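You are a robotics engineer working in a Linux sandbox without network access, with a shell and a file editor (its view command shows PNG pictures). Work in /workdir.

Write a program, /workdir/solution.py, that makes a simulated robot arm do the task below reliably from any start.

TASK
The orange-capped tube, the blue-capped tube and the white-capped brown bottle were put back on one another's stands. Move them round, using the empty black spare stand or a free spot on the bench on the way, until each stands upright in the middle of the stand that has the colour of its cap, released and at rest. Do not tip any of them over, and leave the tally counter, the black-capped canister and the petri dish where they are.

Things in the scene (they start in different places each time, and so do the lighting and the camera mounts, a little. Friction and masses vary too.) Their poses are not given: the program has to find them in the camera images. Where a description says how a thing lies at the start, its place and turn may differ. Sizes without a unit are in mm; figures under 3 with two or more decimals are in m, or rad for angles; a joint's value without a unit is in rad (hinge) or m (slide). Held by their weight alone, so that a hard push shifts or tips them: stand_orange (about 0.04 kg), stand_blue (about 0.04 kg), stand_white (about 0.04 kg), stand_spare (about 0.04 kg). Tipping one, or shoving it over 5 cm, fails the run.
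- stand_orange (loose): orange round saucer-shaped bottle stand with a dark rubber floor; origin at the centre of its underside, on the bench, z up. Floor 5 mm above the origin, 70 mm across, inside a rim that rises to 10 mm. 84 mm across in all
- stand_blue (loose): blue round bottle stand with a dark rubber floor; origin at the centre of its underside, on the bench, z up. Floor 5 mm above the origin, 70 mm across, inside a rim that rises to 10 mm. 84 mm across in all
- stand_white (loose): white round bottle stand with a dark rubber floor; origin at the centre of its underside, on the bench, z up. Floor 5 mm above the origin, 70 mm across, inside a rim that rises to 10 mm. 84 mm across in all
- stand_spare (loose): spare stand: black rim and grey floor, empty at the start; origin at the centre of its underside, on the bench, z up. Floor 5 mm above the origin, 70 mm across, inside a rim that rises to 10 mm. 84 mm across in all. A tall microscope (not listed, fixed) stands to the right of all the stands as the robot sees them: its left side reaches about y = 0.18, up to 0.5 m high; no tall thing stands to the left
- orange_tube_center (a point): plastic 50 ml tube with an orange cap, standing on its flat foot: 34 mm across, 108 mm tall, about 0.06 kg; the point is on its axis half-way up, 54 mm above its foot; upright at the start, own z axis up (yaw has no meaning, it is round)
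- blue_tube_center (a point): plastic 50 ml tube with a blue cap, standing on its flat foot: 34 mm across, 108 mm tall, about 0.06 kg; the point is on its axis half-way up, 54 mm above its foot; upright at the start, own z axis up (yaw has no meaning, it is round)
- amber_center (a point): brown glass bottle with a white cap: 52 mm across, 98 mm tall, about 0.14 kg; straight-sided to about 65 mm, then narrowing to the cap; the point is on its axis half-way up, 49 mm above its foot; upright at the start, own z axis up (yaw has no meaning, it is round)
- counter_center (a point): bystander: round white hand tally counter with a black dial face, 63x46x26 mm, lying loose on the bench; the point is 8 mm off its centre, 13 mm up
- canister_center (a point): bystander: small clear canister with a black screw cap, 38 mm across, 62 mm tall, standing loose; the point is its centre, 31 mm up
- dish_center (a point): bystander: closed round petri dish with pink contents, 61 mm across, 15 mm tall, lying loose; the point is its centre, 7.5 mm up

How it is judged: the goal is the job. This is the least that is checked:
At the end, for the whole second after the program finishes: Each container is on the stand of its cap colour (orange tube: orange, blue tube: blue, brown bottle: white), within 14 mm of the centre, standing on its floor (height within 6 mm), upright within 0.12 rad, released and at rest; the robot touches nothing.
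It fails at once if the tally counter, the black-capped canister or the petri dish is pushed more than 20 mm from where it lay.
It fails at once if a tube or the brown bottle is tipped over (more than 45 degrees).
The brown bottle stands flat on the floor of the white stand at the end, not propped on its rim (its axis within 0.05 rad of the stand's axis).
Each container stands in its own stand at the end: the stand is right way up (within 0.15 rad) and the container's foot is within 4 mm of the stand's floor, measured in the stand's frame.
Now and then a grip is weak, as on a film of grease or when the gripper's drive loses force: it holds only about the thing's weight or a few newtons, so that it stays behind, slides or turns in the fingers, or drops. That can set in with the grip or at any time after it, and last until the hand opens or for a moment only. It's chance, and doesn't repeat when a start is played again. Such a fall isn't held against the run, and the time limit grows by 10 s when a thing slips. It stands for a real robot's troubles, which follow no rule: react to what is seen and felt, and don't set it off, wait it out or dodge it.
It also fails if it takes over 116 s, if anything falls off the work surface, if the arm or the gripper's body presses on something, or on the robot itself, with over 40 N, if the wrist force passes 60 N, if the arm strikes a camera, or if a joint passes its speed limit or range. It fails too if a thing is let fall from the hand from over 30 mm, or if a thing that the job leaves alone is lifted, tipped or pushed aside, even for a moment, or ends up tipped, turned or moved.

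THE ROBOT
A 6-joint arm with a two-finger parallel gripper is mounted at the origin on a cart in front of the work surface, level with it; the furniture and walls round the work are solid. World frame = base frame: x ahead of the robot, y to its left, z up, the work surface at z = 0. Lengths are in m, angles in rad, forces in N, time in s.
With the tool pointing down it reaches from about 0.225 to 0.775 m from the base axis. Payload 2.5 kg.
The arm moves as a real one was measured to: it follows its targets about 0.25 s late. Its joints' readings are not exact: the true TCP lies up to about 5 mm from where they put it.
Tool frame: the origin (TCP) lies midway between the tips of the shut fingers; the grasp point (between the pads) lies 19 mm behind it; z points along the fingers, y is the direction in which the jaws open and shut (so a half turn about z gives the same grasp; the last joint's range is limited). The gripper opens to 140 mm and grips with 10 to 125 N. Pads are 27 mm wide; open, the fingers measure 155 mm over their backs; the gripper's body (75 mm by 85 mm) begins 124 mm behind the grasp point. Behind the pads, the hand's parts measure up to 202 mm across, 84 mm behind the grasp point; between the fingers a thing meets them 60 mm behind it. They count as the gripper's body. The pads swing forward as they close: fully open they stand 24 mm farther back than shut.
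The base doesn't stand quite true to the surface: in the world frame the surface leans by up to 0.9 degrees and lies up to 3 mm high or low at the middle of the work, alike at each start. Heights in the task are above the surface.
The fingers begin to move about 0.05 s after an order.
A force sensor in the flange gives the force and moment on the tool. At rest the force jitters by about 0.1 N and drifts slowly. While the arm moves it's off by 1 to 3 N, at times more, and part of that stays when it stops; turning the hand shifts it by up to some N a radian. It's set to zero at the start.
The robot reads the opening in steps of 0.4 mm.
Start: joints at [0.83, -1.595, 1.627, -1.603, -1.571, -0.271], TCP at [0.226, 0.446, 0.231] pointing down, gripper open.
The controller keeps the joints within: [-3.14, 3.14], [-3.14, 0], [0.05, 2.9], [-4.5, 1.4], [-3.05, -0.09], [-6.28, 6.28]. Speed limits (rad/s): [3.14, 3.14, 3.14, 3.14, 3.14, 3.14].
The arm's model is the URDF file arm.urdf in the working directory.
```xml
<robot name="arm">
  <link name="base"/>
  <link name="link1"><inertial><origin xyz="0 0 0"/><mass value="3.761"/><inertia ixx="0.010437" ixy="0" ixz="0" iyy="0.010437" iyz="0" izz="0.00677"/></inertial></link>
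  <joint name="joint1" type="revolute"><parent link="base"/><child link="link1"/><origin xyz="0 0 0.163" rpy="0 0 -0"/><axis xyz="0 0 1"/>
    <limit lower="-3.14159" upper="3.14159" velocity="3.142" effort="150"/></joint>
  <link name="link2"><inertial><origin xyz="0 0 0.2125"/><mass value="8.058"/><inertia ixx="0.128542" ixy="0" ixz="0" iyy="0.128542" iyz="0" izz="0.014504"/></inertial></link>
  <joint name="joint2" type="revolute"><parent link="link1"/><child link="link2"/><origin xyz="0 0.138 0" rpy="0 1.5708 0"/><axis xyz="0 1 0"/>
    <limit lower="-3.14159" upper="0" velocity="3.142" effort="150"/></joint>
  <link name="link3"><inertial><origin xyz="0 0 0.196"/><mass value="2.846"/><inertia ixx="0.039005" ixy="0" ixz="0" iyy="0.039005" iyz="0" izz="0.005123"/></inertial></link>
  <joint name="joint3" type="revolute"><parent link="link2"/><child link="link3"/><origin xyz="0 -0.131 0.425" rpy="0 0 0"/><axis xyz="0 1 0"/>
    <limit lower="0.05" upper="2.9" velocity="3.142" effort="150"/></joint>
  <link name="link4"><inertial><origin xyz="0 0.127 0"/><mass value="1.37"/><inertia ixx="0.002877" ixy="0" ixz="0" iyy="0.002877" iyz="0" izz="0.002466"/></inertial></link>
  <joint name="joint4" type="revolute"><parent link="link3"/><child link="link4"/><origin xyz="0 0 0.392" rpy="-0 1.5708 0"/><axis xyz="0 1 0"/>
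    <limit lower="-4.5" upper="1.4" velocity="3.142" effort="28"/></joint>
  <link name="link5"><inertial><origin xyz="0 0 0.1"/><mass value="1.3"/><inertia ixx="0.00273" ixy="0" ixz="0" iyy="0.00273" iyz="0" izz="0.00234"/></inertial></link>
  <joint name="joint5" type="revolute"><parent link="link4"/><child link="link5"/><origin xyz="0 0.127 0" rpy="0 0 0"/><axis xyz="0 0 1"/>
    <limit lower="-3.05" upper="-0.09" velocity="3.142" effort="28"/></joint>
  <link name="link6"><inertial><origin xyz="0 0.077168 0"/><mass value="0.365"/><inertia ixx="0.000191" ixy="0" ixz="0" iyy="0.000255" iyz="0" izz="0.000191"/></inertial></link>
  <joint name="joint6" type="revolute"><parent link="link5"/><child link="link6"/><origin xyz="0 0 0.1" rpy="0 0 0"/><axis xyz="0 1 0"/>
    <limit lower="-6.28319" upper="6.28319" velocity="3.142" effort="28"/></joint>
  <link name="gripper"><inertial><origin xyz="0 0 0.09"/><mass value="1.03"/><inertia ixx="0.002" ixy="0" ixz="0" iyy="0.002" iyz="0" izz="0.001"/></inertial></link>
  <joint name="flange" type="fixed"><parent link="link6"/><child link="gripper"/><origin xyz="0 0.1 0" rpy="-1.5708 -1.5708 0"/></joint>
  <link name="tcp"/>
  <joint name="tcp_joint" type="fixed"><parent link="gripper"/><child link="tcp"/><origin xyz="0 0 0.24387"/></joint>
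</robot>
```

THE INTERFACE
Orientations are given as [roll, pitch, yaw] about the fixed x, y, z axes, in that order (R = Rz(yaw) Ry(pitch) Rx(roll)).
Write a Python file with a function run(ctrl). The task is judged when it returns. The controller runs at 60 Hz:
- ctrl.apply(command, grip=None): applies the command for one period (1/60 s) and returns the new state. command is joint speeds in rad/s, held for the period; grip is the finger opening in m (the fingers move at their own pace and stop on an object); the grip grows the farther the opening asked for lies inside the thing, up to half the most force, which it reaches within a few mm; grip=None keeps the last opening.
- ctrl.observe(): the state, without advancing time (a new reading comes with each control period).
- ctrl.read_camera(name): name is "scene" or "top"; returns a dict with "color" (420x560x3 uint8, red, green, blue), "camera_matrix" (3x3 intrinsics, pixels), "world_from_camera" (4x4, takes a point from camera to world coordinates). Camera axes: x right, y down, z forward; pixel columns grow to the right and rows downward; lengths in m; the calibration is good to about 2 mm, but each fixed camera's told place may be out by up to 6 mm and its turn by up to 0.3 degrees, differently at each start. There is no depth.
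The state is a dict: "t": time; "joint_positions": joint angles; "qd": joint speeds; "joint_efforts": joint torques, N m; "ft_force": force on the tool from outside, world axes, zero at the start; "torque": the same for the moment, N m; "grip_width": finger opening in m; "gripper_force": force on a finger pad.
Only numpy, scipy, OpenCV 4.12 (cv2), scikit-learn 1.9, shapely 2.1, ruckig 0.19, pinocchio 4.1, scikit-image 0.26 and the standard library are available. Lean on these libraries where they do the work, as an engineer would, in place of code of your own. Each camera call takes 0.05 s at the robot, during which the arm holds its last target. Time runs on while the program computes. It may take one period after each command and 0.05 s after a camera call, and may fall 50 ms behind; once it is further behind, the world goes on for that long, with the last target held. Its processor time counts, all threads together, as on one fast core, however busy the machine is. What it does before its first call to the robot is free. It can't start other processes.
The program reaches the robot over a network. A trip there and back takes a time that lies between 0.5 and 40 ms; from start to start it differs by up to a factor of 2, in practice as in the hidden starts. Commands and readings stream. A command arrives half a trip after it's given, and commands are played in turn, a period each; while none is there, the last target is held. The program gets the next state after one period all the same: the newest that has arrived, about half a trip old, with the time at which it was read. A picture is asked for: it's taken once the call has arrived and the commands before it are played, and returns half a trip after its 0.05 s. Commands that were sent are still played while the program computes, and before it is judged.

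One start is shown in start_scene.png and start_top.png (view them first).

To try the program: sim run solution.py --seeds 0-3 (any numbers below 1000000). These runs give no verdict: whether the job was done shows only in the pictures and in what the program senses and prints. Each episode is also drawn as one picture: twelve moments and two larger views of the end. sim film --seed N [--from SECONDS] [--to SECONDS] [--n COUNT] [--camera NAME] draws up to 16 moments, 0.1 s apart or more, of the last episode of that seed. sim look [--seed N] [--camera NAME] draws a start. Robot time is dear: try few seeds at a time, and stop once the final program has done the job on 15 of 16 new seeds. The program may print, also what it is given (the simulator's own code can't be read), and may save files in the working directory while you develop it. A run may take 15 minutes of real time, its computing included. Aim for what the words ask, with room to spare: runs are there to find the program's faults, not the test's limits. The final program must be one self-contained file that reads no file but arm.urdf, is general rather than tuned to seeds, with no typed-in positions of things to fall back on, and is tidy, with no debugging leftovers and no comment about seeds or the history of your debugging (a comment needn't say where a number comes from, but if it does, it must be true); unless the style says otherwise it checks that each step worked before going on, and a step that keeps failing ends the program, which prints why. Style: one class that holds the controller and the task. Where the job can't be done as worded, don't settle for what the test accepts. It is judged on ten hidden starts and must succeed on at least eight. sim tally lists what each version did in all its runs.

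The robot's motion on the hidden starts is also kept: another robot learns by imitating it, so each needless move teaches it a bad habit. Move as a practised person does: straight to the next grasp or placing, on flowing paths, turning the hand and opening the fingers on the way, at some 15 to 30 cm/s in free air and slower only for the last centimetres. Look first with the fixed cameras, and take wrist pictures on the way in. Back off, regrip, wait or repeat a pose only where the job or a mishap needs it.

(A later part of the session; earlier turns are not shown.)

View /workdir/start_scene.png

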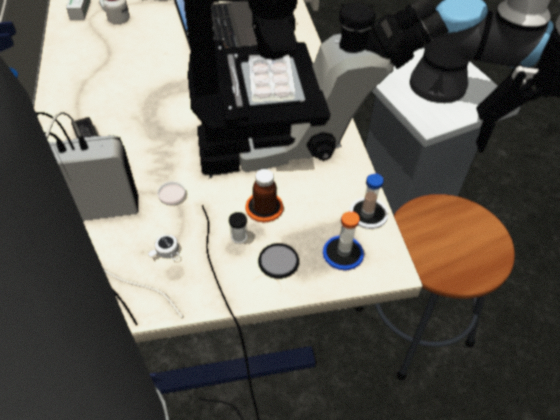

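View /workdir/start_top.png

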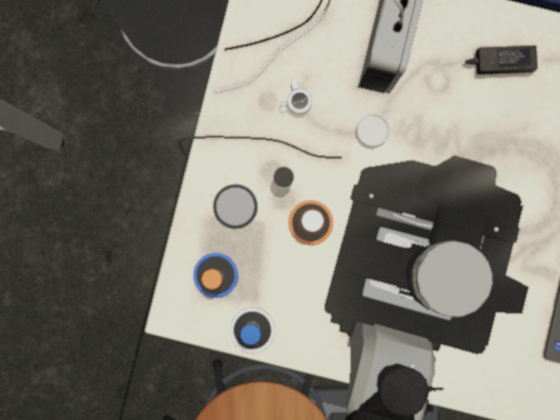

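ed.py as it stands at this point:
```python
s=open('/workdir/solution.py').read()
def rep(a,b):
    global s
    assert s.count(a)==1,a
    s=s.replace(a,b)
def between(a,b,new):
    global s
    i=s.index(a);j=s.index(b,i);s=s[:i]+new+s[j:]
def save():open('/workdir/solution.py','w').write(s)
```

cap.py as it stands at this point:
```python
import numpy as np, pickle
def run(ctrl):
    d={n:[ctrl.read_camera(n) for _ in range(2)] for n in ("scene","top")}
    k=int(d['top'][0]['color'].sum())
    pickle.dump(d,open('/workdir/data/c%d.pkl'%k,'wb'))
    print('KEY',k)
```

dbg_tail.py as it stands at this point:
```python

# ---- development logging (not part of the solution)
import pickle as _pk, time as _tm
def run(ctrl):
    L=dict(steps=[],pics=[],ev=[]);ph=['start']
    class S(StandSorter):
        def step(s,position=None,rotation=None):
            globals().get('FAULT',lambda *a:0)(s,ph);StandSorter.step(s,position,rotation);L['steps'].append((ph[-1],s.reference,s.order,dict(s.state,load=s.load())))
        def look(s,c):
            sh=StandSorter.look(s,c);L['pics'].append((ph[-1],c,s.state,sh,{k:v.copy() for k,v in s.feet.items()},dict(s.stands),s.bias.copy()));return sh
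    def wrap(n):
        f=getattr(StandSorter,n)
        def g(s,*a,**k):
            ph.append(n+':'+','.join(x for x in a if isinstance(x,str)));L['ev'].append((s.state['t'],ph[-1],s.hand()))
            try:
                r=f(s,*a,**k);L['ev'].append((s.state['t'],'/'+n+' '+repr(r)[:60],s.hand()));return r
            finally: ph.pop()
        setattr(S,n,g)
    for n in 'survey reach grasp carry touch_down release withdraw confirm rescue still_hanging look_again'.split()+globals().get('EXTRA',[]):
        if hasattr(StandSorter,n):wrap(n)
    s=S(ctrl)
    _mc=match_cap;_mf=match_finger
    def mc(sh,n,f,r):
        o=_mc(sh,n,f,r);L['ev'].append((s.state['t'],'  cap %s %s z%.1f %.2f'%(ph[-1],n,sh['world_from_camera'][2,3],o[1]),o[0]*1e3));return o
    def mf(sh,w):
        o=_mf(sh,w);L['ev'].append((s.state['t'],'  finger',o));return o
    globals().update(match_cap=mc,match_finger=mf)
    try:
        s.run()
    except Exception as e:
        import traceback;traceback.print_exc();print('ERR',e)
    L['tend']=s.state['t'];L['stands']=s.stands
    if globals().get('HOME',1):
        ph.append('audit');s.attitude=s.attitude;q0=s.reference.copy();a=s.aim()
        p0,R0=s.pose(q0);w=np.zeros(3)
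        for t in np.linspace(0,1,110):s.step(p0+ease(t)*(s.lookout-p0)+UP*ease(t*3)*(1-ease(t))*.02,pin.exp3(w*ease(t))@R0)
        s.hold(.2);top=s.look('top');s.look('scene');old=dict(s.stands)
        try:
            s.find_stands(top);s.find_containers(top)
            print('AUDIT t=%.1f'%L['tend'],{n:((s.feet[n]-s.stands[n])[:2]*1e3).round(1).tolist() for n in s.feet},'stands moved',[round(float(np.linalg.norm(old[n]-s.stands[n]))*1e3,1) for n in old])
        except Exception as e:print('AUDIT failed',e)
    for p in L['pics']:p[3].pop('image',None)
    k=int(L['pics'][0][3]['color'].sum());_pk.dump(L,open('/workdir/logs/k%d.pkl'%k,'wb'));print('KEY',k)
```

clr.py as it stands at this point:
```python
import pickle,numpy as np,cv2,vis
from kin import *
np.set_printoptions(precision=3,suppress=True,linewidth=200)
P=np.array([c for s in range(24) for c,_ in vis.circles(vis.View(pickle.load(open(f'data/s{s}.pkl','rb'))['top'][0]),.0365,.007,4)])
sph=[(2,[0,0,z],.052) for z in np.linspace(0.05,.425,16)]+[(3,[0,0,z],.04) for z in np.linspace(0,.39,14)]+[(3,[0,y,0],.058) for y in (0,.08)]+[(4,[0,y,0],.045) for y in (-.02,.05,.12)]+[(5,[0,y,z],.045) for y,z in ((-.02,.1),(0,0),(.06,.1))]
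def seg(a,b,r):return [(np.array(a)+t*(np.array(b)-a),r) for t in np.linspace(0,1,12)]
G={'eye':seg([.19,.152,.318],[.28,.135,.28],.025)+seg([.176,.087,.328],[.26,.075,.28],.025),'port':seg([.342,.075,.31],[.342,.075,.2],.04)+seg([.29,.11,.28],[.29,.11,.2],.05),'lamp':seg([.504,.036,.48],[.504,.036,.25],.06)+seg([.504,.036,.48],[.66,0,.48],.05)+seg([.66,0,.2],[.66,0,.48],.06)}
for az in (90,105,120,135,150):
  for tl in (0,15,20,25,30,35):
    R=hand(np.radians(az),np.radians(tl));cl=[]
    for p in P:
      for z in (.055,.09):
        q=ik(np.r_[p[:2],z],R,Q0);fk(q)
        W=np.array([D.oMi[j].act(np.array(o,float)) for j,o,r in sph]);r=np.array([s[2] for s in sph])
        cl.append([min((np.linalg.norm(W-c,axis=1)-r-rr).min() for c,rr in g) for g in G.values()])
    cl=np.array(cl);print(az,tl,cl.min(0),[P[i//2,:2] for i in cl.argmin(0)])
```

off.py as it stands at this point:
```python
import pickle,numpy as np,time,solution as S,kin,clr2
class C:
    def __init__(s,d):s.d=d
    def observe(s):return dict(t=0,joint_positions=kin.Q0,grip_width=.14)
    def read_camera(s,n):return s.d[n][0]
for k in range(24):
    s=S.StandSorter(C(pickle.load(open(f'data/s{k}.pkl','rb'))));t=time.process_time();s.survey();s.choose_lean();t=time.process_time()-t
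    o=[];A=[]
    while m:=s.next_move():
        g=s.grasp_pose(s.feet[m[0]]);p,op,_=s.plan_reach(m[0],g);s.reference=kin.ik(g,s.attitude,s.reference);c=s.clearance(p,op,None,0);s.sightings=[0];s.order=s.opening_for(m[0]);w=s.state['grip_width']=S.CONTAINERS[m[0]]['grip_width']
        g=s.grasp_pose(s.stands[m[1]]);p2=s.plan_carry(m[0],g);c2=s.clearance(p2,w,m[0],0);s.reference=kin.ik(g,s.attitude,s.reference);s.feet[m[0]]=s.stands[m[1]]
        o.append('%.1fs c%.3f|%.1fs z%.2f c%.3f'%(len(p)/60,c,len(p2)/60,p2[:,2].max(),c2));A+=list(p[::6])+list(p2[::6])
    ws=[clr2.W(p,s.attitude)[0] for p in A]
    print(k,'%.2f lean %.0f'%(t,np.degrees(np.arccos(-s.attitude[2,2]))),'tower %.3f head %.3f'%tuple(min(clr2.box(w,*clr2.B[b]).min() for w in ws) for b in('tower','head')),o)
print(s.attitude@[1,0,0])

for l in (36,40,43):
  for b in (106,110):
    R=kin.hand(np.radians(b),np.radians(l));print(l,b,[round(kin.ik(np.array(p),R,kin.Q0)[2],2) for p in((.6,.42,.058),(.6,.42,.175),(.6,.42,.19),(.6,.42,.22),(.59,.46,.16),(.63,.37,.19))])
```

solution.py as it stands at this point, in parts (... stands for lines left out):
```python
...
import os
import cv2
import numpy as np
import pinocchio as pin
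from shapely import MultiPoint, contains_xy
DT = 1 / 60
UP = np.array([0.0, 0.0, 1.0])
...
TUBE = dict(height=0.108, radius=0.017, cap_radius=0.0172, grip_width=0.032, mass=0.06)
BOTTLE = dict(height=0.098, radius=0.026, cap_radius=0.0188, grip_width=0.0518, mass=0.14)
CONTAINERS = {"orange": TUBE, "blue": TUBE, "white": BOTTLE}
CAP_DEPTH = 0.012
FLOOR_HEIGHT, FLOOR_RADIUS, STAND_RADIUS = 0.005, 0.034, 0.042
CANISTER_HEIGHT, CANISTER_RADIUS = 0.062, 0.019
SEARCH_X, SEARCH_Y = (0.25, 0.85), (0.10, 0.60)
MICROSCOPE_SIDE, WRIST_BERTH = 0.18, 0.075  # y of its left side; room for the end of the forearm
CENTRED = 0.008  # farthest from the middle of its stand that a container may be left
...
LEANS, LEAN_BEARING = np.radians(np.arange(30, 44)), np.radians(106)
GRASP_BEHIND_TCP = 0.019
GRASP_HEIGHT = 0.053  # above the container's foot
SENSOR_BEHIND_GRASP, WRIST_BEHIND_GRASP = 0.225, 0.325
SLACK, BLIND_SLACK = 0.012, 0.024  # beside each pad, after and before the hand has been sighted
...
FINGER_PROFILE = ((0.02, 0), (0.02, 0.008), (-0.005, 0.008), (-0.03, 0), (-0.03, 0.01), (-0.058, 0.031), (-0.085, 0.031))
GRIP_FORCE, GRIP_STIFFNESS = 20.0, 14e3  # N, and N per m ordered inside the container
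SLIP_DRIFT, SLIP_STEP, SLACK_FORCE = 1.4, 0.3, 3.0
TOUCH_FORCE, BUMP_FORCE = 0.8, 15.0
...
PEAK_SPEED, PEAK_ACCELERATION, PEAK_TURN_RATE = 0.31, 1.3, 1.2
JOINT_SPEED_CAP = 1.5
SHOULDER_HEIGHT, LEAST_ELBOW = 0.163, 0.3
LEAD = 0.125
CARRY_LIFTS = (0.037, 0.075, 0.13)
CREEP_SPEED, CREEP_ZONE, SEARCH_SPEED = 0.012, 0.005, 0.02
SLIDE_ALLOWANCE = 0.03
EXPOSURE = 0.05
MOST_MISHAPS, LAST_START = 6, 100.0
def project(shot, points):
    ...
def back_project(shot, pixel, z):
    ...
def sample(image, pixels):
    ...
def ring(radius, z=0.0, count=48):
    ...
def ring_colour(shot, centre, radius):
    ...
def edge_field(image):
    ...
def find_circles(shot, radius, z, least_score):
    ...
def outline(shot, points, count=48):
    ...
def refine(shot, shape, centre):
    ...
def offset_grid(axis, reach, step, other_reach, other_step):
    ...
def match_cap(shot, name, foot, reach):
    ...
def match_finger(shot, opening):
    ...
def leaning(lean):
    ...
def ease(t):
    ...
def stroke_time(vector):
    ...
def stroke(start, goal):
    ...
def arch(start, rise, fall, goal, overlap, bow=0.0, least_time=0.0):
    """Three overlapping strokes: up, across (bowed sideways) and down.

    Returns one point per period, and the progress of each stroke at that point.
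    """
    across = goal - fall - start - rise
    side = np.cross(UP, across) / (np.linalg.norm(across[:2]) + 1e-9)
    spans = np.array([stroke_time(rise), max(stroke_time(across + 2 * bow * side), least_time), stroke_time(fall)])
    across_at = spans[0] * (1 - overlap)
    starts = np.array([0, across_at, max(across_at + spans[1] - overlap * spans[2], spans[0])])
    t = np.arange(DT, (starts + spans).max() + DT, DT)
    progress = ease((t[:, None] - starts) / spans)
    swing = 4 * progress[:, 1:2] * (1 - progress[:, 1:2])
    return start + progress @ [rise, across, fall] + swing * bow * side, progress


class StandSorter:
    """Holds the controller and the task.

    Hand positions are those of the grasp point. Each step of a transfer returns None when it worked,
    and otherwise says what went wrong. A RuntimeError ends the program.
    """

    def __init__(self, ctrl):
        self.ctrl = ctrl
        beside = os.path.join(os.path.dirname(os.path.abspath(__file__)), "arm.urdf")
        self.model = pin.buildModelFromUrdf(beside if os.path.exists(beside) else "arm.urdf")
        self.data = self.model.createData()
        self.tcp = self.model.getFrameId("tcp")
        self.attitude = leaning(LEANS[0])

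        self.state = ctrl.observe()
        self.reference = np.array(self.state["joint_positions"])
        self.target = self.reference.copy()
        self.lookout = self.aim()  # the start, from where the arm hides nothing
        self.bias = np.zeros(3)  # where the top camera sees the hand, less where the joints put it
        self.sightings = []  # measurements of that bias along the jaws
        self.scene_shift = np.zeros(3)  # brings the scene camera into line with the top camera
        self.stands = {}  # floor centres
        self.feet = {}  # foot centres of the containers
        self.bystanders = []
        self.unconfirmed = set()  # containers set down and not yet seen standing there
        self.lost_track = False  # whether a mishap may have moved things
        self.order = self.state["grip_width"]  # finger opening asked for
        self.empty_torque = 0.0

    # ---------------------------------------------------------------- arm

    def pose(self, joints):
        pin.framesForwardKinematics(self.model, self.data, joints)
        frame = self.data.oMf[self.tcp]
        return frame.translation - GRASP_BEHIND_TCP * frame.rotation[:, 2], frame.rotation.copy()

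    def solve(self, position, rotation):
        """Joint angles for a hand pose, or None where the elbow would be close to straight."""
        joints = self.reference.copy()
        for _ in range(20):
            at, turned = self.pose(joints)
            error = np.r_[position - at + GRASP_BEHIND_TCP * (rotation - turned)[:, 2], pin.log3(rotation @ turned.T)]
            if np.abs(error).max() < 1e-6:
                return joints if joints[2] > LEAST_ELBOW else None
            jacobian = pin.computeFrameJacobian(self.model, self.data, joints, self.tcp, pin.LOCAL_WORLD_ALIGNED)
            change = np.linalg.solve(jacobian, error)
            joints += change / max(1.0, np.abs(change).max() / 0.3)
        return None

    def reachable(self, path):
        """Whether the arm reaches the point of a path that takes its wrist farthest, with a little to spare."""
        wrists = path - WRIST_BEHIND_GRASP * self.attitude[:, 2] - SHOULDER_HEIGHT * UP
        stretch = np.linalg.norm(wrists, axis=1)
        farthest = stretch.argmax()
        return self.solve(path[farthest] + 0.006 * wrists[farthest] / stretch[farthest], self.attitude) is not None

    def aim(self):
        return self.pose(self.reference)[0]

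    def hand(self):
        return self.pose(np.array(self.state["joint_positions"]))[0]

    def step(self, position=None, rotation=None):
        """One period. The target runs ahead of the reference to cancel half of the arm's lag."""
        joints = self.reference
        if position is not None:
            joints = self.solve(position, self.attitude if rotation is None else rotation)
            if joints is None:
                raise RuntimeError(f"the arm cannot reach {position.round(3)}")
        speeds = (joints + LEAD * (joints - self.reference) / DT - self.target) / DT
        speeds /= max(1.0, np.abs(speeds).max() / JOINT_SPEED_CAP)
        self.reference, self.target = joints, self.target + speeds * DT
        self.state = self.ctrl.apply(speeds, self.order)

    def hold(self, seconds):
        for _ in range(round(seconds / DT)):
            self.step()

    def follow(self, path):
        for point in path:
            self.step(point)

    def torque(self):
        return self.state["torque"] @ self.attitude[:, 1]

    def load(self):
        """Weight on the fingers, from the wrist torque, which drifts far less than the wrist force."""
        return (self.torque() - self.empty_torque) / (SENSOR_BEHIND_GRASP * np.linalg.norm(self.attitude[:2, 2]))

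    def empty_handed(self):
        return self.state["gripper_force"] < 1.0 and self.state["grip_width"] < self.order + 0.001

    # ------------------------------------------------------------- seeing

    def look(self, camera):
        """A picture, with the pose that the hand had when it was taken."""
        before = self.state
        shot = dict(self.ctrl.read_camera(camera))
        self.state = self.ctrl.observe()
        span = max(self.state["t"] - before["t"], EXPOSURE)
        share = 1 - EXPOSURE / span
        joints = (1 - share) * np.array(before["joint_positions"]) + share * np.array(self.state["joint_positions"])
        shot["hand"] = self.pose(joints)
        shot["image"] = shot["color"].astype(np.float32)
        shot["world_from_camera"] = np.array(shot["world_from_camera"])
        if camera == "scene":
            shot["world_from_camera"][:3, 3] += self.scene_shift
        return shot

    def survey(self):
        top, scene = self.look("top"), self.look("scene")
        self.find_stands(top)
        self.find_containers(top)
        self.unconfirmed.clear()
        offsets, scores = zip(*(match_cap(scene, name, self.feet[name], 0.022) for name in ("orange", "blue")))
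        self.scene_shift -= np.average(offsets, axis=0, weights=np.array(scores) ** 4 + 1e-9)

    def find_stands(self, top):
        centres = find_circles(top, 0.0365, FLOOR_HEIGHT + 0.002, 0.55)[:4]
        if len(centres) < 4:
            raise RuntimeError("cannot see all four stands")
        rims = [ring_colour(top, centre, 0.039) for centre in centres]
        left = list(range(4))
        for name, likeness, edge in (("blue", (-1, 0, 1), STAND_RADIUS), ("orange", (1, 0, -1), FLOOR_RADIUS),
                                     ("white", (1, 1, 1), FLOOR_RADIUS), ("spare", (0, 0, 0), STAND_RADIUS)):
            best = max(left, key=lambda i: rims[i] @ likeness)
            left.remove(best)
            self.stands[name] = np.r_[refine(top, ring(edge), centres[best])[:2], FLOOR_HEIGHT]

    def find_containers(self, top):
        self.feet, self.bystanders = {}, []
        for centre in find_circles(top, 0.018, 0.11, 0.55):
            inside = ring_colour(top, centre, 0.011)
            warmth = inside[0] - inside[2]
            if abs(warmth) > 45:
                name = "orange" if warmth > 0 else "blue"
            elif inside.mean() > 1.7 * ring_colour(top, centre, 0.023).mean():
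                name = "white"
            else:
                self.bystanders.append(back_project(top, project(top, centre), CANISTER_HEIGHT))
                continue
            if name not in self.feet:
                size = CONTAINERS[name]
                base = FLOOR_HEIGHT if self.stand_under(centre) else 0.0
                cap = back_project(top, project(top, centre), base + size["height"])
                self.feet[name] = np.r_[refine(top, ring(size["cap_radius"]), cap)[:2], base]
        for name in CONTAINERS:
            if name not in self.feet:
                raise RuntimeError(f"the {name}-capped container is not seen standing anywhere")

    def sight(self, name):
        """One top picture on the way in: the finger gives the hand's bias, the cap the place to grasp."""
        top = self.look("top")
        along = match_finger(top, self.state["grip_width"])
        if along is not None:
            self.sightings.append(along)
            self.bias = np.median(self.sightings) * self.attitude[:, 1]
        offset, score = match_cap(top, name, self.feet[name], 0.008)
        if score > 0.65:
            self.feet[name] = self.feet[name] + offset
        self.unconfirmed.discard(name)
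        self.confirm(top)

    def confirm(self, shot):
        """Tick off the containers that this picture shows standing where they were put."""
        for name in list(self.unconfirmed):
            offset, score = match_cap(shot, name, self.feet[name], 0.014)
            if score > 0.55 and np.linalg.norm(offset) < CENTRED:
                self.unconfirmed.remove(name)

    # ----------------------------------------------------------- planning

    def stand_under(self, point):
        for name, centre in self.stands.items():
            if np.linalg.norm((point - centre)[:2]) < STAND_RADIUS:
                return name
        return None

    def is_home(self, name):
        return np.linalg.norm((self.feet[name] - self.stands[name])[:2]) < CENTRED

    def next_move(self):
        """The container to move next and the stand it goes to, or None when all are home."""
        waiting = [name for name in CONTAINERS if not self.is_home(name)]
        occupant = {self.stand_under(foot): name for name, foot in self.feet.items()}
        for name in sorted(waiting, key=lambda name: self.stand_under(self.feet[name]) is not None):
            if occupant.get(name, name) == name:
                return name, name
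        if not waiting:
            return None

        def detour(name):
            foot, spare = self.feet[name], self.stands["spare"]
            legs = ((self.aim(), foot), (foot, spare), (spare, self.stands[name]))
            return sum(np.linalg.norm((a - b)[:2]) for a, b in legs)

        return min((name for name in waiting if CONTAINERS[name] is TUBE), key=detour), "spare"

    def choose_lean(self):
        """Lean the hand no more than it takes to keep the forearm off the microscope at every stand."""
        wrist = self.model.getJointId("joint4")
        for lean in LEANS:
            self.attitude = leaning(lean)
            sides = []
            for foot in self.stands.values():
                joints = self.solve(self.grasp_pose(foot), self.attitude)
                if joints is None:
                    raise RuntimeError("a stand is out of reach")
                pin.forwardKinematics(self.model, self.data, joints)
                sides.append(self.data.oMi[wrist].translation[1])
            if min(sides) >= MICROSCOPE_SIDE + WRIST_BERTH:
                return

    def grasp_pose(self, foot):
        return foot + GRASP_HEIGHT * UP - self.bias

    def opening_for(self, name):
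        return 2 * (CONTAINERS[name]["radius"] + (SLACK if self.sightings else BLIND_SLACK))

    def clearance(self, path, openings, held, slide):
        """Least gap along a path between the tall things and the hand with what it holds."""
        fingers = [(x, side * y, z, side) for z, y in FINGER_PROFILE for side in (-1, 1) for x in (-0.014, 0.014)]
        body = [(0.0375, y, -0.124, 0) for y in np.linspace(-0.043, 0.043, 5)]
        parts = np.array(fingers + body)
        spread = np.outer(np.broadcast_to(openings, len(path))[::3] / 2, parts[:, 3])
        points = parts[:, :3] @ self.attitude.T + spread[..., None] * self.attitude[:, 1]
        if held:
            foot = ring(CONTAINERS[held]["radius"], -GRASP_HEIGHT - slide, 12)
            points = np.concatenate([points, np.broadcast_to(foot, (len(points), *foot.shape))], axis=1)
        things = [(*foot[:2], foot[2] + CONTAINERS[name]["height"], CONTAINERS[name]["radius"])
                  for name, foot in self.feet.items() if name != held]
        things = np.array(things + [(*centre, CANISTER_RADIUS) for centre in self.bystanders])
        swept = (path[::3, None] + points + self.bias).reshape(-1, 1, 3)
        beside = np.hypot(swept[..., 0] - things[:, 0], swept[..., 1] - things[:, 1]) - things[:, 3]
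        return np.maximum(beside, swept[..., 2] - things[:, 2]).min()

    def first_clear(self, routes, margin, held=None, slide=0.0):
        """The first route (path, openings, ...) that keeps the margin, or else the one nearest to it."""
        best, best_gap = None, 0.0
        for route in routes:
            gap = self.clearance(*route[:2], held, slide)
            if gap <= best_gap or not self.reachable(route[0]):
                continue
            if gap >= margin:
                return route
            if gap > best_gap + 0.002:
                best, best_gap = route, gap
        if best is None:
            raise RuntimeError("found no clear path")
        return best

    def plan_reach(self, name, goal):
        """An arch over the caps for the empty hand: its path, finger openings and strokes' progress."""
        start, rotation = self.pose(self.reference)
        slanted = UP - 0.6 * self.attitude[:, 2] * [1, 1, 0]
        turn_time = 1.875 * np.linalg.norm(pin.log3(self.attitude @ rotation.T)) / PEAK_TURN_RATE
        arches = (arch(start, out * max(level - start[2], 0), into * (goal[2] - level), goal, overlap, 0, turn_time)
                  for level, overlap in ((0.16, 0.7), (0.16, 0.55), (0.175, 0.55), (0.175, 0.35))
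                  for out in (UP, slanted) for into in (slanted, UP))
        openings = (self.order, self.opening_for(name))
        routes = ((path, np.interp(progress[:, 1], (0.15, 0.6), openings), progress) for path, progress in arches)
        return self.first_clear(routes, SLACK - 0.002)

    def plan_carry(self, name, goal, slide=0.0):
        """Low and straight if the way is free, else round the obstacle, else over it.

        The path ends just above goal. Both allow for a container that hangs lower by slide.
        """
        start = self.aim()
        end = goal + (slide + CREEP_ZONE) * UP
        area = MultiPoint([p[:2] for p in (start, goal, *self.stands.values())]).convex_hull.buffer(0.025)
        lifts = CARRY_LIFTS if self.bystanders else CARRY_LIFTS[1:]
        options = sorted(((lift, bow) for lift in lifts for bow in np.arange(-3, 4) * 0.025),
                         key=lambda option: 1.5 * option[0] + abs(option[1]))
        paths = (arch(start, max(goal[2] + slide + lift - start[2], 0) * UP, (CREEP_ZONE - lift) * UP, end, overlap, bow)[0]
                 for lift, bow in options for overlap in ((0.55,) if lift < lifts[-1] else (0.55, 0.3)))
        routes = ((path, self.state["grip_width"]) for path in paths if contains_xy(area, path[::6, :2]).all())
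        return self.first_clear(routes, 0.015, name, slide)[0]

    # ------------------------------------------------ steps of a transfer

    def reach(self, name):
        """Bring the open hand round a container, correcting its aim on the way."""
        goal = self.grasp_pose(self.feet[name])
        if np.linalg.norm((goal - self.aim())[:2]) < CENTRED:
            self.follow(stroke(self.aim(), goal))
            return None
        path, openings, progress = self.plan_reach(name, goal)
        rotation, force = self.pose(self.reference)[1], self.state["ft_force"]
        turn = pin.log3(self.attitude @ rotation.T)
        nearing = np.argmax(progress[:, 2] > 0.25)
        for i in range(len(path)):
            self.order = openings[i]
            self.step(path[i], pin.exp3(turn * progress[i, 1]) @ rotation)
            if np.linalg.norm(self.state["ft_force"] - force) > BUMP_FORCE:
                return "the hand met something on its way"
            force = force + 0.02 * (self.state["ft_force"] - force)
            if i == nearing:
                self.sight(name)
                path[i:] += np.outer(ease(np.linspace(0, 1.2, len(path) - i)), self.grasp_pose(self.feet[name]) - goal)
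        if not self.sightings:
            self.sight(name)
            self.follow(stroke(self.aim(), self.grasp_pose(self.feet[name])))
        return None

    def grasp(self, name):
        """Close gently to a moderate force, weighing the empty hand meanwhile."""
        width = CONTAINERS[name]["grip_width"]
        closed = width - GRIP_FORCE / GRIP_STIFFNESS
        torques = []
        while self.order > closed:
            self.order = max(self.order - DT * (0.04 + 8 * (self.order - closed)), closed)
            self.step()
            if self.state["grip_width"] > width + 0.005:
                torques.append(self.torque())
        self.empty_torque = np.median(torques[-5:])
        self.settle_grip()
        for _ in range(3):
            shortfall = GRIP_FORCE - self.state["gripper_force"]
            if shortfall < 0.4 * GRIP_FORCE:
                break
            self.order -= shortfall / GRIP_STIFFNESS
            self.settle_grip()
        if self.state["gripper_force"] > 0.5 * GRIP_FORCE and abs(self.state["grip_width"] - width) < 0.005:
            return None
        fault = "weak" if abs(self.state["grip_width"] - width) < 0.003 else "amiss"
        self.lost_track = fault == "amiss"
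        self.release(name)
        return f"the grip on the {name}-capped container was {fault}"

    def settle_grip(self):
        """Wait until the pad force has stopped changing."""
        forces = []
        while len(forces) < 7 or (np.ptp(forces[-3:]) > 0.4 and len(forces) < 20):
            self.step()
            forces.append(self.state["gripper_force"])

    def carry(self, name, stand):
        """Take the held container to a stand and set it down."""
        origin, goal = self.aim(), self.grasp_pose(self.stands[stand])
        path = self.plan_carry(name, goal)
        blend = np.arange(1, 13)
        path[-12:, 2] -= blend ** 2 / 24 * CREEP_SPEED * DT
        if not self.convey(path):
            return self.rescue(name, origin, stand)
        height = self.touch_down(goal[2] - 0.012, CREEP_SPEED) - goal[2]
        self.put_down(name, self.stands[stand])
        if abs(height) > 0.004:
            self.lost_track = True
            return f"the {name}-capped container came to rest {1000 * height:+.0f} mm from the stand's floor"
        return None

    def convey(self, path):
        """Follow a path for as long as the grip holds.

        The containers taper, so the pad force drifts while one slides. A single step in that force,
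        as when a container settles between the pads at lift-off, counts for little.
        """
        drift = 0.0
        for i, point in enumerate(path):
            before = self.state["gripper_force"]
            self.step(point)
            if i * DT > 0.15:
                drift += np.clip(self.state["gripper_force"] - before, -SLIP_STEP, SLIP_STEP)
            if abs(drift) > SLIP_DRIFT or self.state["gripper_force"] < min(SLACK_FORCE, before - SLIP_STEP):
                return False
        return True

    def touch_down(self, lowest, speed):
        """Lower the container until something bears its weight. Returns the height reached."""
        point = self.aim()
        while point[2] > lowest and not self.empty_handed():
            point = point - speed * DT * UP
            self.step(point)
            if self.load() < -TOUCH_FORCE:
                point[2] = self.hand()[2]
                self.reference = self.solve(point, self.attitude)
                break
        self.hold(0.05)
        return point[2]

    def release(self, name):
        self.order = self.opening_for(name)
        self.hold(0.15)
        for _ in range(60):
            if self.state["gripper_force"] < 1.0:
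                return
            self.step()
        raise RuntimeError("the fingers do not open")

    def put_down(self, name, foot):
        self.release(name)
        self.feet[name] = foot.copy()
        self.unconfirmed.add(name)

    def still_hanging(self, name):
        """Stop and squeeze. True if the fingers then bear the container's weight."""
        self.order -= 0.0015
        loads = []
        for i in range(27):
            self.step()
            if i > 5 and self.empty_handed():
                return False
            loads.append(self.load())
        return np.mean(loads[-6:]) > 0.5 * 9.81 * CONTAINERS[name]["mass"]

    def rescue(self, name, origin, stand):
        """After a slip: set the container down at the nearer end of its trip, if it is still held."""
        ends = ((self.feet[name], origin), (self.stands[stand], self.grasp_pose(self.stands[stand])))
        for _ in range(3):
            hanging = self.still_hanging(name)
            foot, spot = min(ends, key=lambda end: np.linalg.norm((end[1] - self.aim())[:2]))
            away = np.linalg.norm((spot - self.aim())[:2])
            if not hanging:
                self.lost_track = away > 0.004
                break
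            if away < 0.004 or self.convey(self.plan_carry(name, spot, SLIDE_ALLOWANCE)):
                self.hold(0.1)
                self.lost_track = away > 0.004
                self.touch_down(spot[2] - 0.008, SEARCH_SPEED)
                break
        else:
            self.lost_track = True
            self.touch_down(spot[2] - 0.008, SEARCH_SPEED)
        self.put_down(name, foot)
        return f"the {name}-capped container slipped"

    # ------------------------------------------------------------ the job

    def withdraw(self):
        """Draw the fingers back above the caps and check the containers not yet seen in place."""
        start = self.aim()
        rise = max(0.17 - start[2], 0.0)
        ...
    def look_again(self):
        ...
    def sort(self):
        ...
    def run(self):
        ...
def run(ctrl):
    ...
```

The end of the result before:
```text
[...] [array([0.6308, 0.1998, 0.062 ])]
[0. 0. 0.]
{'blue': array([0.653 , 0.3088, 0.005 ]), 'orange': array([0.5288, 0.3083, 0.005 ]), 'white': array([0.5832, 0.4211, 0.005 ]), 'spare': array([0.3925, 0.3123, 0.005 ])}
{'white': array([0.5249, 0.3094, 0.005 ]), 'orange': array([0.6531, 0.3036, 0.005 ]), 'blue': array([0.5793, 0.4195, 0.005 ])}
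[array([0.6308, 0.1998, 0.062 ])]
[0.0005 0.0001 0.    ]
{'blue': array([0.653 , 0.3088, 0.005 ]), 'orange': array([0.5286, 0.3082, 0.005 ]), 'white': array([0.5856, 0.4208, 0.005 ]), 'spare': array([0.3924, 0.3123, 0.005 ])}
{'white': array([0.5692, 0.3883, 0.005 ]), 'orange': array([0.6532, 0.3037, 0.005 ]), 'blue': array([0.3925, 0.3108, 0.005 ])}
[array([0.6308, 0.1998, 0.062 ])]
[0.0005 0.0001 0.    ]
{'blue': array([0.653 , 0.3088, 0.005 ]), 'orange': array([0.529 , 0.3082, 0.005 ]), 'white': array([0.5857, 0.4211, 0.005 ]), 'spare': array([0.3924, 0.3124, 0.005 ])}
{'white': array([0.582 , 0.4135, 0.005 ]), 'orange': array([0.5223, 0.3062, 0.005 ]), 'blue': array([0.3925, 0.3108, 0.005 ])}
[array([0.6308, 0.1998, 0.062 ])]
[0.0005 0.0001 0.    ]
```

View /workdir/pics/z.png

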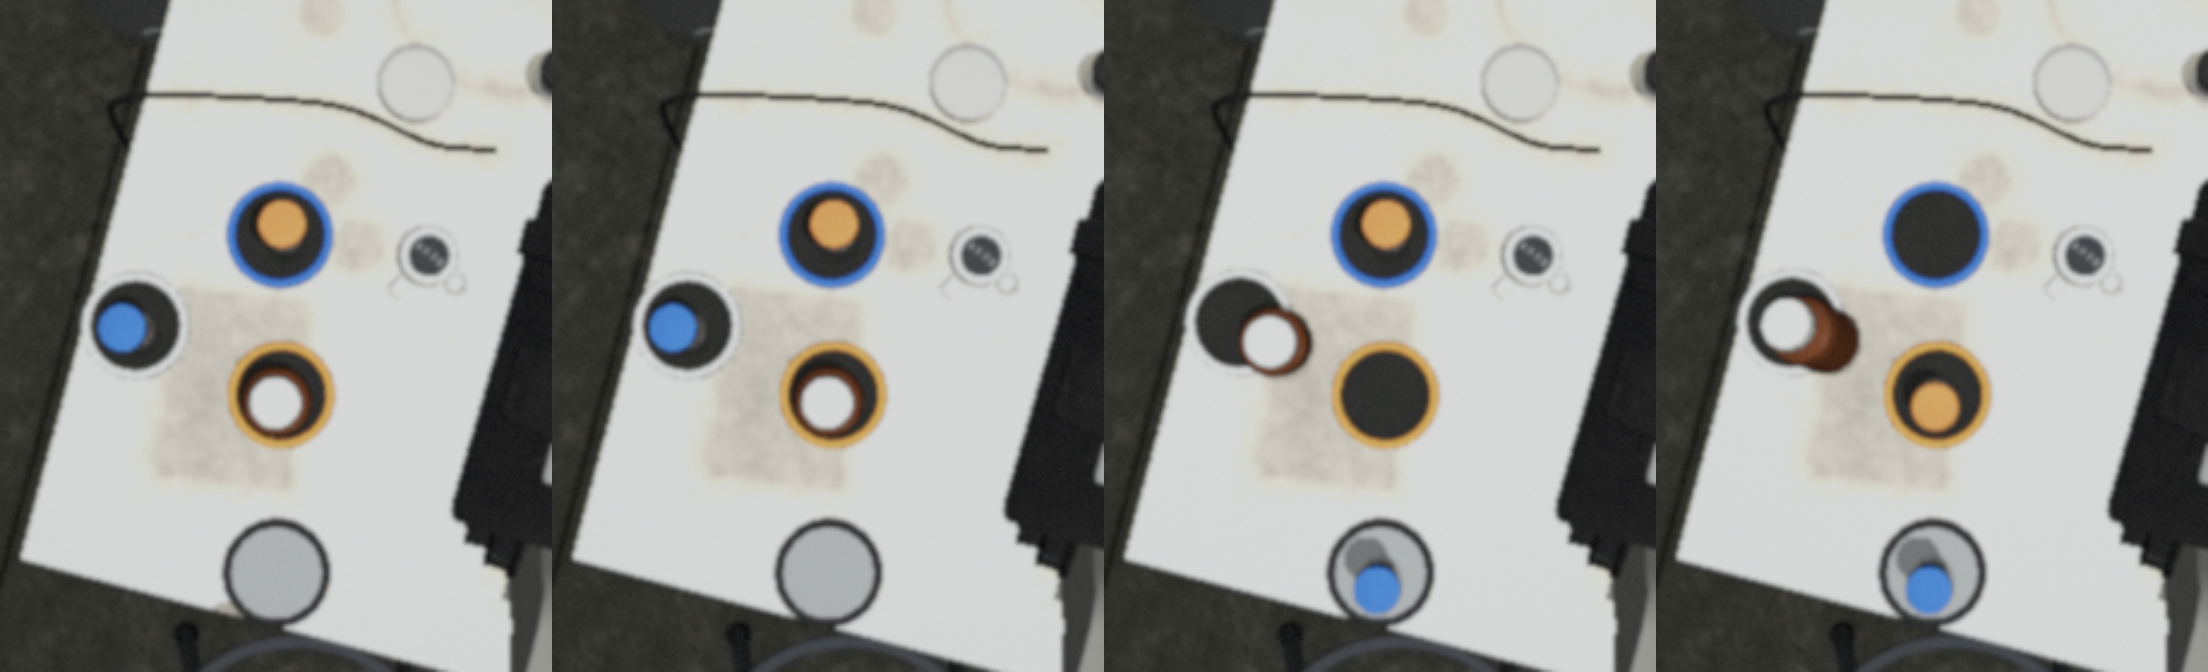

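```bash
cd /workdir; python - <<'E'
from ed import *
rep('''        for name in sorted(waiting, key=lambda name: self.stand_under(self.feet[name]) is not None):
''','''
        def astray(name):
            return min(np.linalg.norm((self.feet[name] - centre)[:2]) for centre in self.stands.values())

        for name in sorted(waiting, key=astray, reverse=True):
''')
between("    def rescue(","    # ------------------------------------------------------------ the job",'''    def rescue(self, name, origin, stand):
        """After a slip: set the container down at the nearer end of its trip, if it is still held."""
        ends = ((self.feet[name], origin), (self.stands[stand], self.grasp_pose(self.stands[stand])))
        for tries_left in (2, 1, 0):
            hanging = self.still_hanging(name)
            foot, spot = min(ends, key=lambda end: np.linalg.norm((end[1] - self.aim())[:2]))
            over_spot = np.linalg.norm((spot - self.aim())[:2]) < 0.004
            if over_spot or not hanging or not tries_left:
                break
            if over_spot := self.convey(self.plan_carry(name, spot, SLIDE_ALLOWANCE)):
                self.hold(0.1)
                break
        self.touch_down(spot[2] - 0.008 if over_spot or hanging else self.aim()[2] - 0.014, SEARCH_SPEED)
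        self.lost_track = not over_spot or (self.empty_handed() and spot is not origin)
        self.put_down(name, foot)
        return f"the {name}-capped container slipped"

''')
rep('''        best, best_gap = None, 0.0
        for route in routes:
''','''        best, best_gap = None, min(0.0, self.clearance(self.aim()[None], self.order, held, slide) - 0.004)
        for route in routes:
''')
save()
t=open('dbg_tail.py').read().replace("q0=s.reference.copy();a=s.aim()","s.follow(stroke(s.aim(),s.aim()+UP*max(.17-s.aim()[2],0)));q0=s.reference.copy()")
open('dbg_tail.py','w').write(t)
E
sim run cap.py --seeds 100-179 > cap.log; python - <<'E'
import re,os
for s,k in re.findall(r'seed (\d+):.*?KEY (\d+)',open('cap.log').read(),re.S): os.rename(f'data/c{k}.pkl',f'data/s{s}.pkl')
E
cat > off2.py <<'E'
import pickle,numpy as np,time,solution as S,kin,clr2
class C:
    def __init__(s,d):s.d=d
    def observe(s):return dict(t=0,joint_positions=kin.Q0,grip_width=.14)
    def read_camera(s,n):return s.d[n][0]
PP=[]
for k in range(100,180):
  try:
    s=S.StandSorter(C(pickle.load(open(f'data/s{k}.pkl','rb'))));s.survey();s.choose_lean();PP+=list(s.stands.values())
    arr={n:s.stand_under(f) for n,f in s.feet.items()};off=max(np.linalg.norm(f-s.stands[arr[n]]) for n,f in s.feet.items())
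    cs=[];c2s=[];A=[];Z=[]
    while m:=s.next_move():
        g=s.grasp_pose(s.feet[m[0]]);p,op,_=s.plan_reach(m[0],g);s.reference=kin.ik(g,s.attitude,s.reference);cs.append(s.clearance(p,op,None,0));s.sightings=[0];w=s.order=s.state['grip_width']=S.CONTAINERS[m[0]]['grip_width']
        g=s.grasp_pose(s.stands[m[1]]);p2=s.plan_carry(m[0],g);c2s.append(s.clearance(p2,w,m[0],0));s.reference=kin.ik(g,s.attitude,s.reference);s.feet[m[0]]=s.stands[m[1]];s.order=s.opening_for(m[0])
        A+=list(p[::8])+list(p2[::8]);Z.append(round(float(p2[:,2].max()),2))
    ws=[clr2.W(p,s.attitude)[0] for p in A]
    print(k,'' if arr==dict(orange='blue',blue='white',white='orange') else arr,'off %.1f by %d lean %.0f'%(off*1e3,len(s.bystanders),np.degrees(np.arccos(-s.attitude[2,2]))),'tower %.3f head %.3f'%tuple(min(clr2.box(w,*clr2.B[b]).min() for w in ws) for b in('tower','head')),'reach %.3f carry %.3f'%(min(cs),min(c2s)),Z,(s.scene_shift[:2]*1e3).round())
  except Exception as e:print(k,'FAIL',repr(e))
print(np.min(PP,0),np.max(PP,0))
E
OMP_NUM_THREADS=1 python off2.py
```

```text
slider end [0.56  0.146 0.346] [0.538 0.159 0.346]
100  off 1.7 by 2 lean 42 tower 0.026 head 0.033 reach 0.003 carry 0.009 [0.1, 0.1, 0.1, 0.1] [ 1. -6.]
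101  off 4.5 by 2 lean 43 tower 0.036 head 0.021 reach 0.007 carry 0.012 [0.1, 0.1, 0.13, 0.13] [-3. -3.]
102  off 3.5 by 2 lean 41 tower 0.005 head 0.015 reach 0.010 carry 0.015 [0.1, 0.1, 0.1, 0.1] [6. 5.]
103  off 4.7 by 2 lean 30 tower 0.032 head 0.040 reach 0.011 carry 0.033 [0.1, 0.1, 0.1, 0.1] [ 1. 14.]
104  off 2.9 by 2 lean 37 tower 0.089 head 0.025 reach 0.010 carry 0.022 [0.1, 0.1, 0.1, 0.19] [-6.  1.]
105  off 2.6 by 2 lean 30 tower 0.021 head 0.018 reach 0.010 carry 0.023 [0.1, 0.1, 0.1, 0.1] [11. 19.]
106  off 2.4 by 2 lean 39 tower 0.062 head 0.028 reach 0.010 carry 0.018 [0.1, 0.1, 0.1, 0.1] [-3. -1.]
107  off 4.7 by 1 lean 43 tower -0.001 head 0.023 reach 0.010 carry 0.015 [0.1, 0.1, 0.1, 0.1] [-5. -4.]
108  off 4.6 by 2 lean 37 tower 0.035 head 0.036 reach 0.010 carry 0.015 [0.1, 0.1, 0.1, 0.1] [10. -2.]
109  off 3.8 by 2 lean 43 tower 0.023 head 0.032 reach 0.010 carry 0.022 [0.1, 0.1, 0.1, 0.1] [ -6. -17.]
110  off 2.8 by 2 lean 41 tower 0.026 head 0.034 reach 0.011 carry 0.019 [0.1, 0.1, 0.1, 0.1] [-11.  -4.]
111  off 4.3 by 2 lean 43 tower 0.018 head 0.026 reach 0.009 carry 0.010 [0.1, 0.1, 0.13, 0.1] [ 2. -6.]
112  off 3.2 by 2 lean 32 tower 0.049 head 0.032 reach 0.010 carry 0.024 [0.1, 0.1, 0.1, 0.1] [-2.  9.]
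113  off 3.7 by 2 lean 39 tower 0.049 head 0.031 reach 0.011 carry 0.016 [0.1, 0.1, 0.1, 0.1] [8. 4.]
114  off 4.0 by 2 lean 38 tower 0.023 head 0.035 reach 0.010 carry 0.013 [0.1, 0.1, 0.1, 0.1] [ -5. -10.]
115  off 3.7 by 2 lean 40 tower 0.052 head 0.025 reach 0.010 carry 0.016 [0.1, 0.1, 0.1, 0.1] [-4.  7.]
116  off 4.0 by 2 lean 35 tower 0.021 head 0.038 reach 0.010 carry 0.017 [0.13, 0.1, 0.13, 0.1] [-1.  5.]
117  off 4.8 by 2 lean 35 tower 0.077 head 0.026 reach 0.010 carry 0.018 [0.1, 0.1, 0.19, 0.1] [2. 5.]
118  off 3.2 by 2 lean 38 tower 0.060 head 0.024 reach 0.007 carry 0.022 [0.1, 0.1, 0.19, 0.1] [3. 4.]
119  off 4.2 by 2 lean 36 tower 0.039 head 0.029 reach 0.011 carry 0.023 [0.1, 0.1, 0.1, 0.1] [10. 14.]
120  off 4.8 by 2 lean 34 tower 0.017 head 0.042 reach 0.010 carry 0.015 [0.1, 0.19, 0.1, 0.1] [-2. -3.]
121  off 3.8 by 2 lean 41 tower 0.026 head 0.033 reach 0.008 carry 0.015 [0.19, 0.1, 0.1, 0.1] [ -2. -12.]
122  off 4.8 by 2 lean 37 tower 0.044 head 0.030 reach 0.010 carry 0.016 [0.1, 0.1, 0.1, 0.1] [ -9. -10.]
123  off 2.2 by 2 lean 33 tower 0.025 head 0.042 reach 0.011 carry 0.023 [0.1, 0.1, 0.1, 0.1] [8. 5.]
124  off 5.1 by 2 lean 30 tower 0.012 head 0.013 reach 0.011 carry 0.017 [0.13, 0.1, 0.1, 0.1] [ 7. -7.]
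125  off 4.2 by 2 lean 30 tower 0.036 head 0.050 reach 0.011 carry 0.020 [0.1, 0.1, 0.1, 0.1] [-4.  5.]
126  off 5.4 by 2 lean 30 tower 0.036 head 0.045 reach 0.011 carry 0.024 [0.1, 0.13, 0.1, 0.1] [ 0. -8.]
127  off 4.4 by 2 lean 30 tower 0.015 head 0.035 reach 0.011 carry 0.019 [0.1, 0.1, 0.1, 0.1] [7. 6.]
128  off 6.2 by 2 lean 31 tower 0.027 head 0.022 reach 0.010 carry 0.031 [0.1, 0.1, 0.1, 0.1] [-0. -5.]
129  off 3.7 by 2 lean 40 tower 0.014 head 0.035 reach 0.010 carry 0.020 [0.1, 0.1, 0.1, 0.1] [-2.  5.]
130  off 4.8 by 2 lean 30 tower 0.031 head 0.048 reach 0.010 carry 0.023 [0.1, 0.1, 0.1, 0.1] [7. 4.]
131  off 3.7 by 2 lean 37 tower 0.028 head 0.037 reach 0.011 carry 0.027 [0.1, 0.1, 0.1, 0.1] [-6. -8.]
132  off 5.3 by 2 lean 30 tower 0.022 head 0.040 reach 0.010 carry 0.025 [0.1, 0.1, 0.1, 0.1] [ 4. -4.]
133  off 4.3 by 2 lean 43 tower 0.007 head 0.023 reach 0.012 carry 0.025 [0.1, 0.13, 0.1, 0.1] [-6. -0.]
134  off 4.3 by 2 lean 42 tower 0.009 head 0.025 reach 0.011 carry 0.030 [0.1, 0.1, 0.1, 0.1] [ 3. -7.]
135  off 3.7 by 3 lean 42 tower 0.017 head 0.024 reach 0.008 carry 0.011 [0.13, 0.1, 0.13, 0.1] [-7. -9.]
136  off 4.2 by 2 lean 30 tower 0.010 head 0.021 reach 0.011 carry 0.026 [0.1, 0.1, 0.1, 0.1] [-0.  8.]
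137  off 5.4 by 2 lean 37 tower 0.076 head 0.026 reach 0.004 carry 0.014 [0.1, 0.1, 0.1, 0.1] [-1.  6.]
138  off 5.2 by 2 lean 30 tower 0.015 head 0.023 reach 0.010 carry 0.022 [0.1, 0.13, 0.1, 0.1] [ 5. -5.]
139  off 2.6 by 2 lean 43 tower 0.003 head 0.026 reach 0.011 carry 0.018 [0.1, 0.1, 0.1, 0.13] [ 2. -2.]
140  off 4.4 by 1 lean 43 tower 0.011 head 0.029 reach 0.010 carry 0.010 [0.1, 0.1, 0.1, 0.1] [-11.  -3.]
141  off 5.1 by 2 lean 30 tower 0.036 head 0.051 reach 0.010 carry 0.025 [0.1, 0.1, 0.1, 0.1] [-9. -8.]
142  off 5.5 by 2 lean 30 tower 0.015 head 0.036 reach 0.010 carry 0.017 [0.1, 0.13, 0.1, 0.1] [-1.  9.]
143  off 3.4 by 2 lean 35 tower 0.004 head 0.021 reach 0.009 carry 0.016 [0.1, 0.1, 0.13, 0.1] [-6.  2.]
144  off 4.0 by 2 lean 43 tower 0.019 head 0.028 reach 0.008 carry 0.010 [0.1, 0.1, 0.13, 0.1] [-15. -11.]
145  off 3.8 by 2 lean 30 tower 0.037 head 0.051 reach 0.011 carry 0.028 [0.1, 0.1, 0.1, 0.1] [-3.  2.]
146  off 4.1 by 3 lean 40 tower 0.024 head 0.035 reach 0.010 carry 0.016 [0.1, 0.1, 0.1, 0.1] [-4. -5.]
147  off 5.7 by 2 lean 33 tower 0.026 head 0.030 reach 0.011 carry 0.024 [0.1, 0.1, 0.1, 0.1] [-1.  9.]
148  off 4.4 by 2 lean 43 tower 0.011 head 0.027 reach 0.006 carry 0.008 [0.19, 0.1, 0.1, 0.1] [-0.  3.]
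149  off 5.0 by 2 lean 30 tower 0.038 head 0.040 reach 0.010 carry 0.023 [0.1, 0.1, 0.1, 0.1] [-15.  -7.]
150  off 4.2 by 2 lean 33 tower 0.031 head 0.042 reach 0.010 carry 0.020 [0.1, 0.1, 0.1, 0.1] [-4. -5.]
151  off 6.2 by 2 lean 39 tower 0.006 head 0.022 reach 0.010 carry 0.018 [0.1, 0.1, 0.1, 0.1] [-7. -6.]
152  off 5.6 by 2 lean 34 tower 0.016 head 0.040 reach 0.011 carry 0.016 [0.1, 0.1, 0.13, 0.1] [-18.  -0.]
153  off 3.2 by 2 lean 36 tower 0.027 head 0.036 reach 0.010 carry 0.031 [0.1, 0.1, 0.1, 0.1] [-3.  4.]
154  off 3.4 by 2 lean 40 tower 0.029 head 0.036 reach 0.007 carry 0.016 [0.1, 0.1, 0.1, 0.1] [-4.  2.]
155  off 3.1 by 2 lean 41 tower 0.016 head 0.034 reach 0.010 carry 0.014 [0.1, 0.1, 0.1, 0.13] [0. 1.]
156  off 3.9 by 2 lean 30 tower 0.022 head 0.025 reach 0.011 carry 0.018 [0.1, 0.1, 0.1, 0.13] [-0. -5.]
157  off 5.5 by 2 lean 43 tower 0.014 head 0.024 reach 0.010 carry 0.018 [0.1, 0.1, 0.1, 0.1] [-4. -7.]
158  off 4.5 by 2 lean 43 tower 0.021 head 0.018 reach 0.010 carry 0.015 [0.1, 0.1, 0.1, 0.1] [-1. -6.]
159  off 3.9 by 2 lean 41 tower 0.020 head 0.034 reach 0.010 carry 0.017 [0.1, 0.1, 0.13, 0.1] [-6.  3.]
160  off 3.2 by 2 lean 43 tower 0.022 head 0.029 reach 0.003 carry 0.010 [0.1, 0.1, 0.1, 0.1] [-9. -1.]
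161  off 3.3 by 2 lean 30 tower 0.053 head 0.046 reach 0.011 carry 0.027 [0.1, 0.1, 0.1, 0.1] [ 6. -6.]
162  off 2.9 by 2 lean 31 tower 0.024 head 0.044 reach 0.010 carry 0.023 [0.1, 0.1, 0.1, 0.1] [-1.  2.]
163  off 3.8 by 2 lean 36 tower 0.035 head 0.031 reach 0.010 carry 0.021 [0.1, 0.1, 0.1, 0.1] [3. 1.]
164  off 2.5 by 3 lean 30 tower 0.015 head 0.032 reach 0.011 carry 0.022 [0.1, 0.1, 0.1, 0.1] [-4. -5.]
165  off 4.7 by 2 lean 30 tower 0.034 head 0.026 reach 0.010 carry 0.020 [0.1, 0.1, 0.1, 0.1] [-3.  1.]
166  off 3.8 by 2 lean 35 tower 0.064 head 0.031 reach 0.010 carry 0.022 [0.1, 0.1, 0.19, 0.1] [0. 4.]
167  off 4.0 by 2 lean 34 tower 0.027 head 0.042 reach 0.011 carry 0.021 [0.1, 0.1, 0.1, 0.1] [ 4. -2.]
168  off 4.7 by 2 lean 30 tower 0.013 head 0.026 reach 0.010 carry 0.023 [0.1, 0.1, 0.1, 0.1] [-3. -6.]
169  off 3.7 by 1 lean 43 tower 0.006 head 0.026 reach 0.010 carry 0.025 [0.1, 0.1, 0.1, 0.1] [-1.  7.]
170  off 4.1 by 2 lean 36 tower 0.030 head 0.022 reach 0.010 carry 0.021 [0.1, 0.1, 0.1, 0.1] [-0.  8.]
171  off 4.4 by 2 lean 30 tower 0.027 head 0.046 reach 0.010 carry 0.028 [0.1, 0.1, 0.1, 0.1] [3. 1.]
172  off 4.0 by 2 lean 30 tower 0.046 head 0.047 reach 0.011 carry 0.025 [0.1, 0.1, 0.1, 0.1] [-1.  7.]
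173  off 2.2 by 2 lean 30 tower 0.029 head 0.020 reach 0.010 carry 0.017 [0.1, 0.1, 0.13, 0.1] [-6. -2.]
174  off 5.1 by 2 lean 32 tower 0.011 head 0.041 reach 0.010 carry 0.022 [0.1, 0.1, 0.1, 0.1] [-2. -5.]
175  off 3.3 by 2 lean 30 tower 0.062 head 0.047 reach 0.010 carry 0.024 [0.1, 0.1, 0.1, 0.1] [-3. -4.]
176  off 3.8 by 2 lean 32 tower 0.028 head 0.030 reach 0.010 carry 0.022 [0.1, 0.1, 0.19, 0.1] [ 5. -0.]
177  off 5.9 by 2 lean 34 tower 0.033 head 0.036 reach 0.011 carry 0.024 [0.1, 0.1, 0.1, 0.1] [4. 5.]
178  off 3.8 by 2 lean 41 tower 0.024 head 0.032 reach 0.010 carry 0.021 [0.1, 0.1, 0.1, 0.1] [-1.  4.]
179  off 5.1 by 1 lean 43 tower 0.005 head 0.017 reach 0.010 carry 0.010 [0.13, 0.1, 0.1, 0.1] [ 5. -6.]
[0.383 0.182 0.005] [0.661 0.428 0.005]
```

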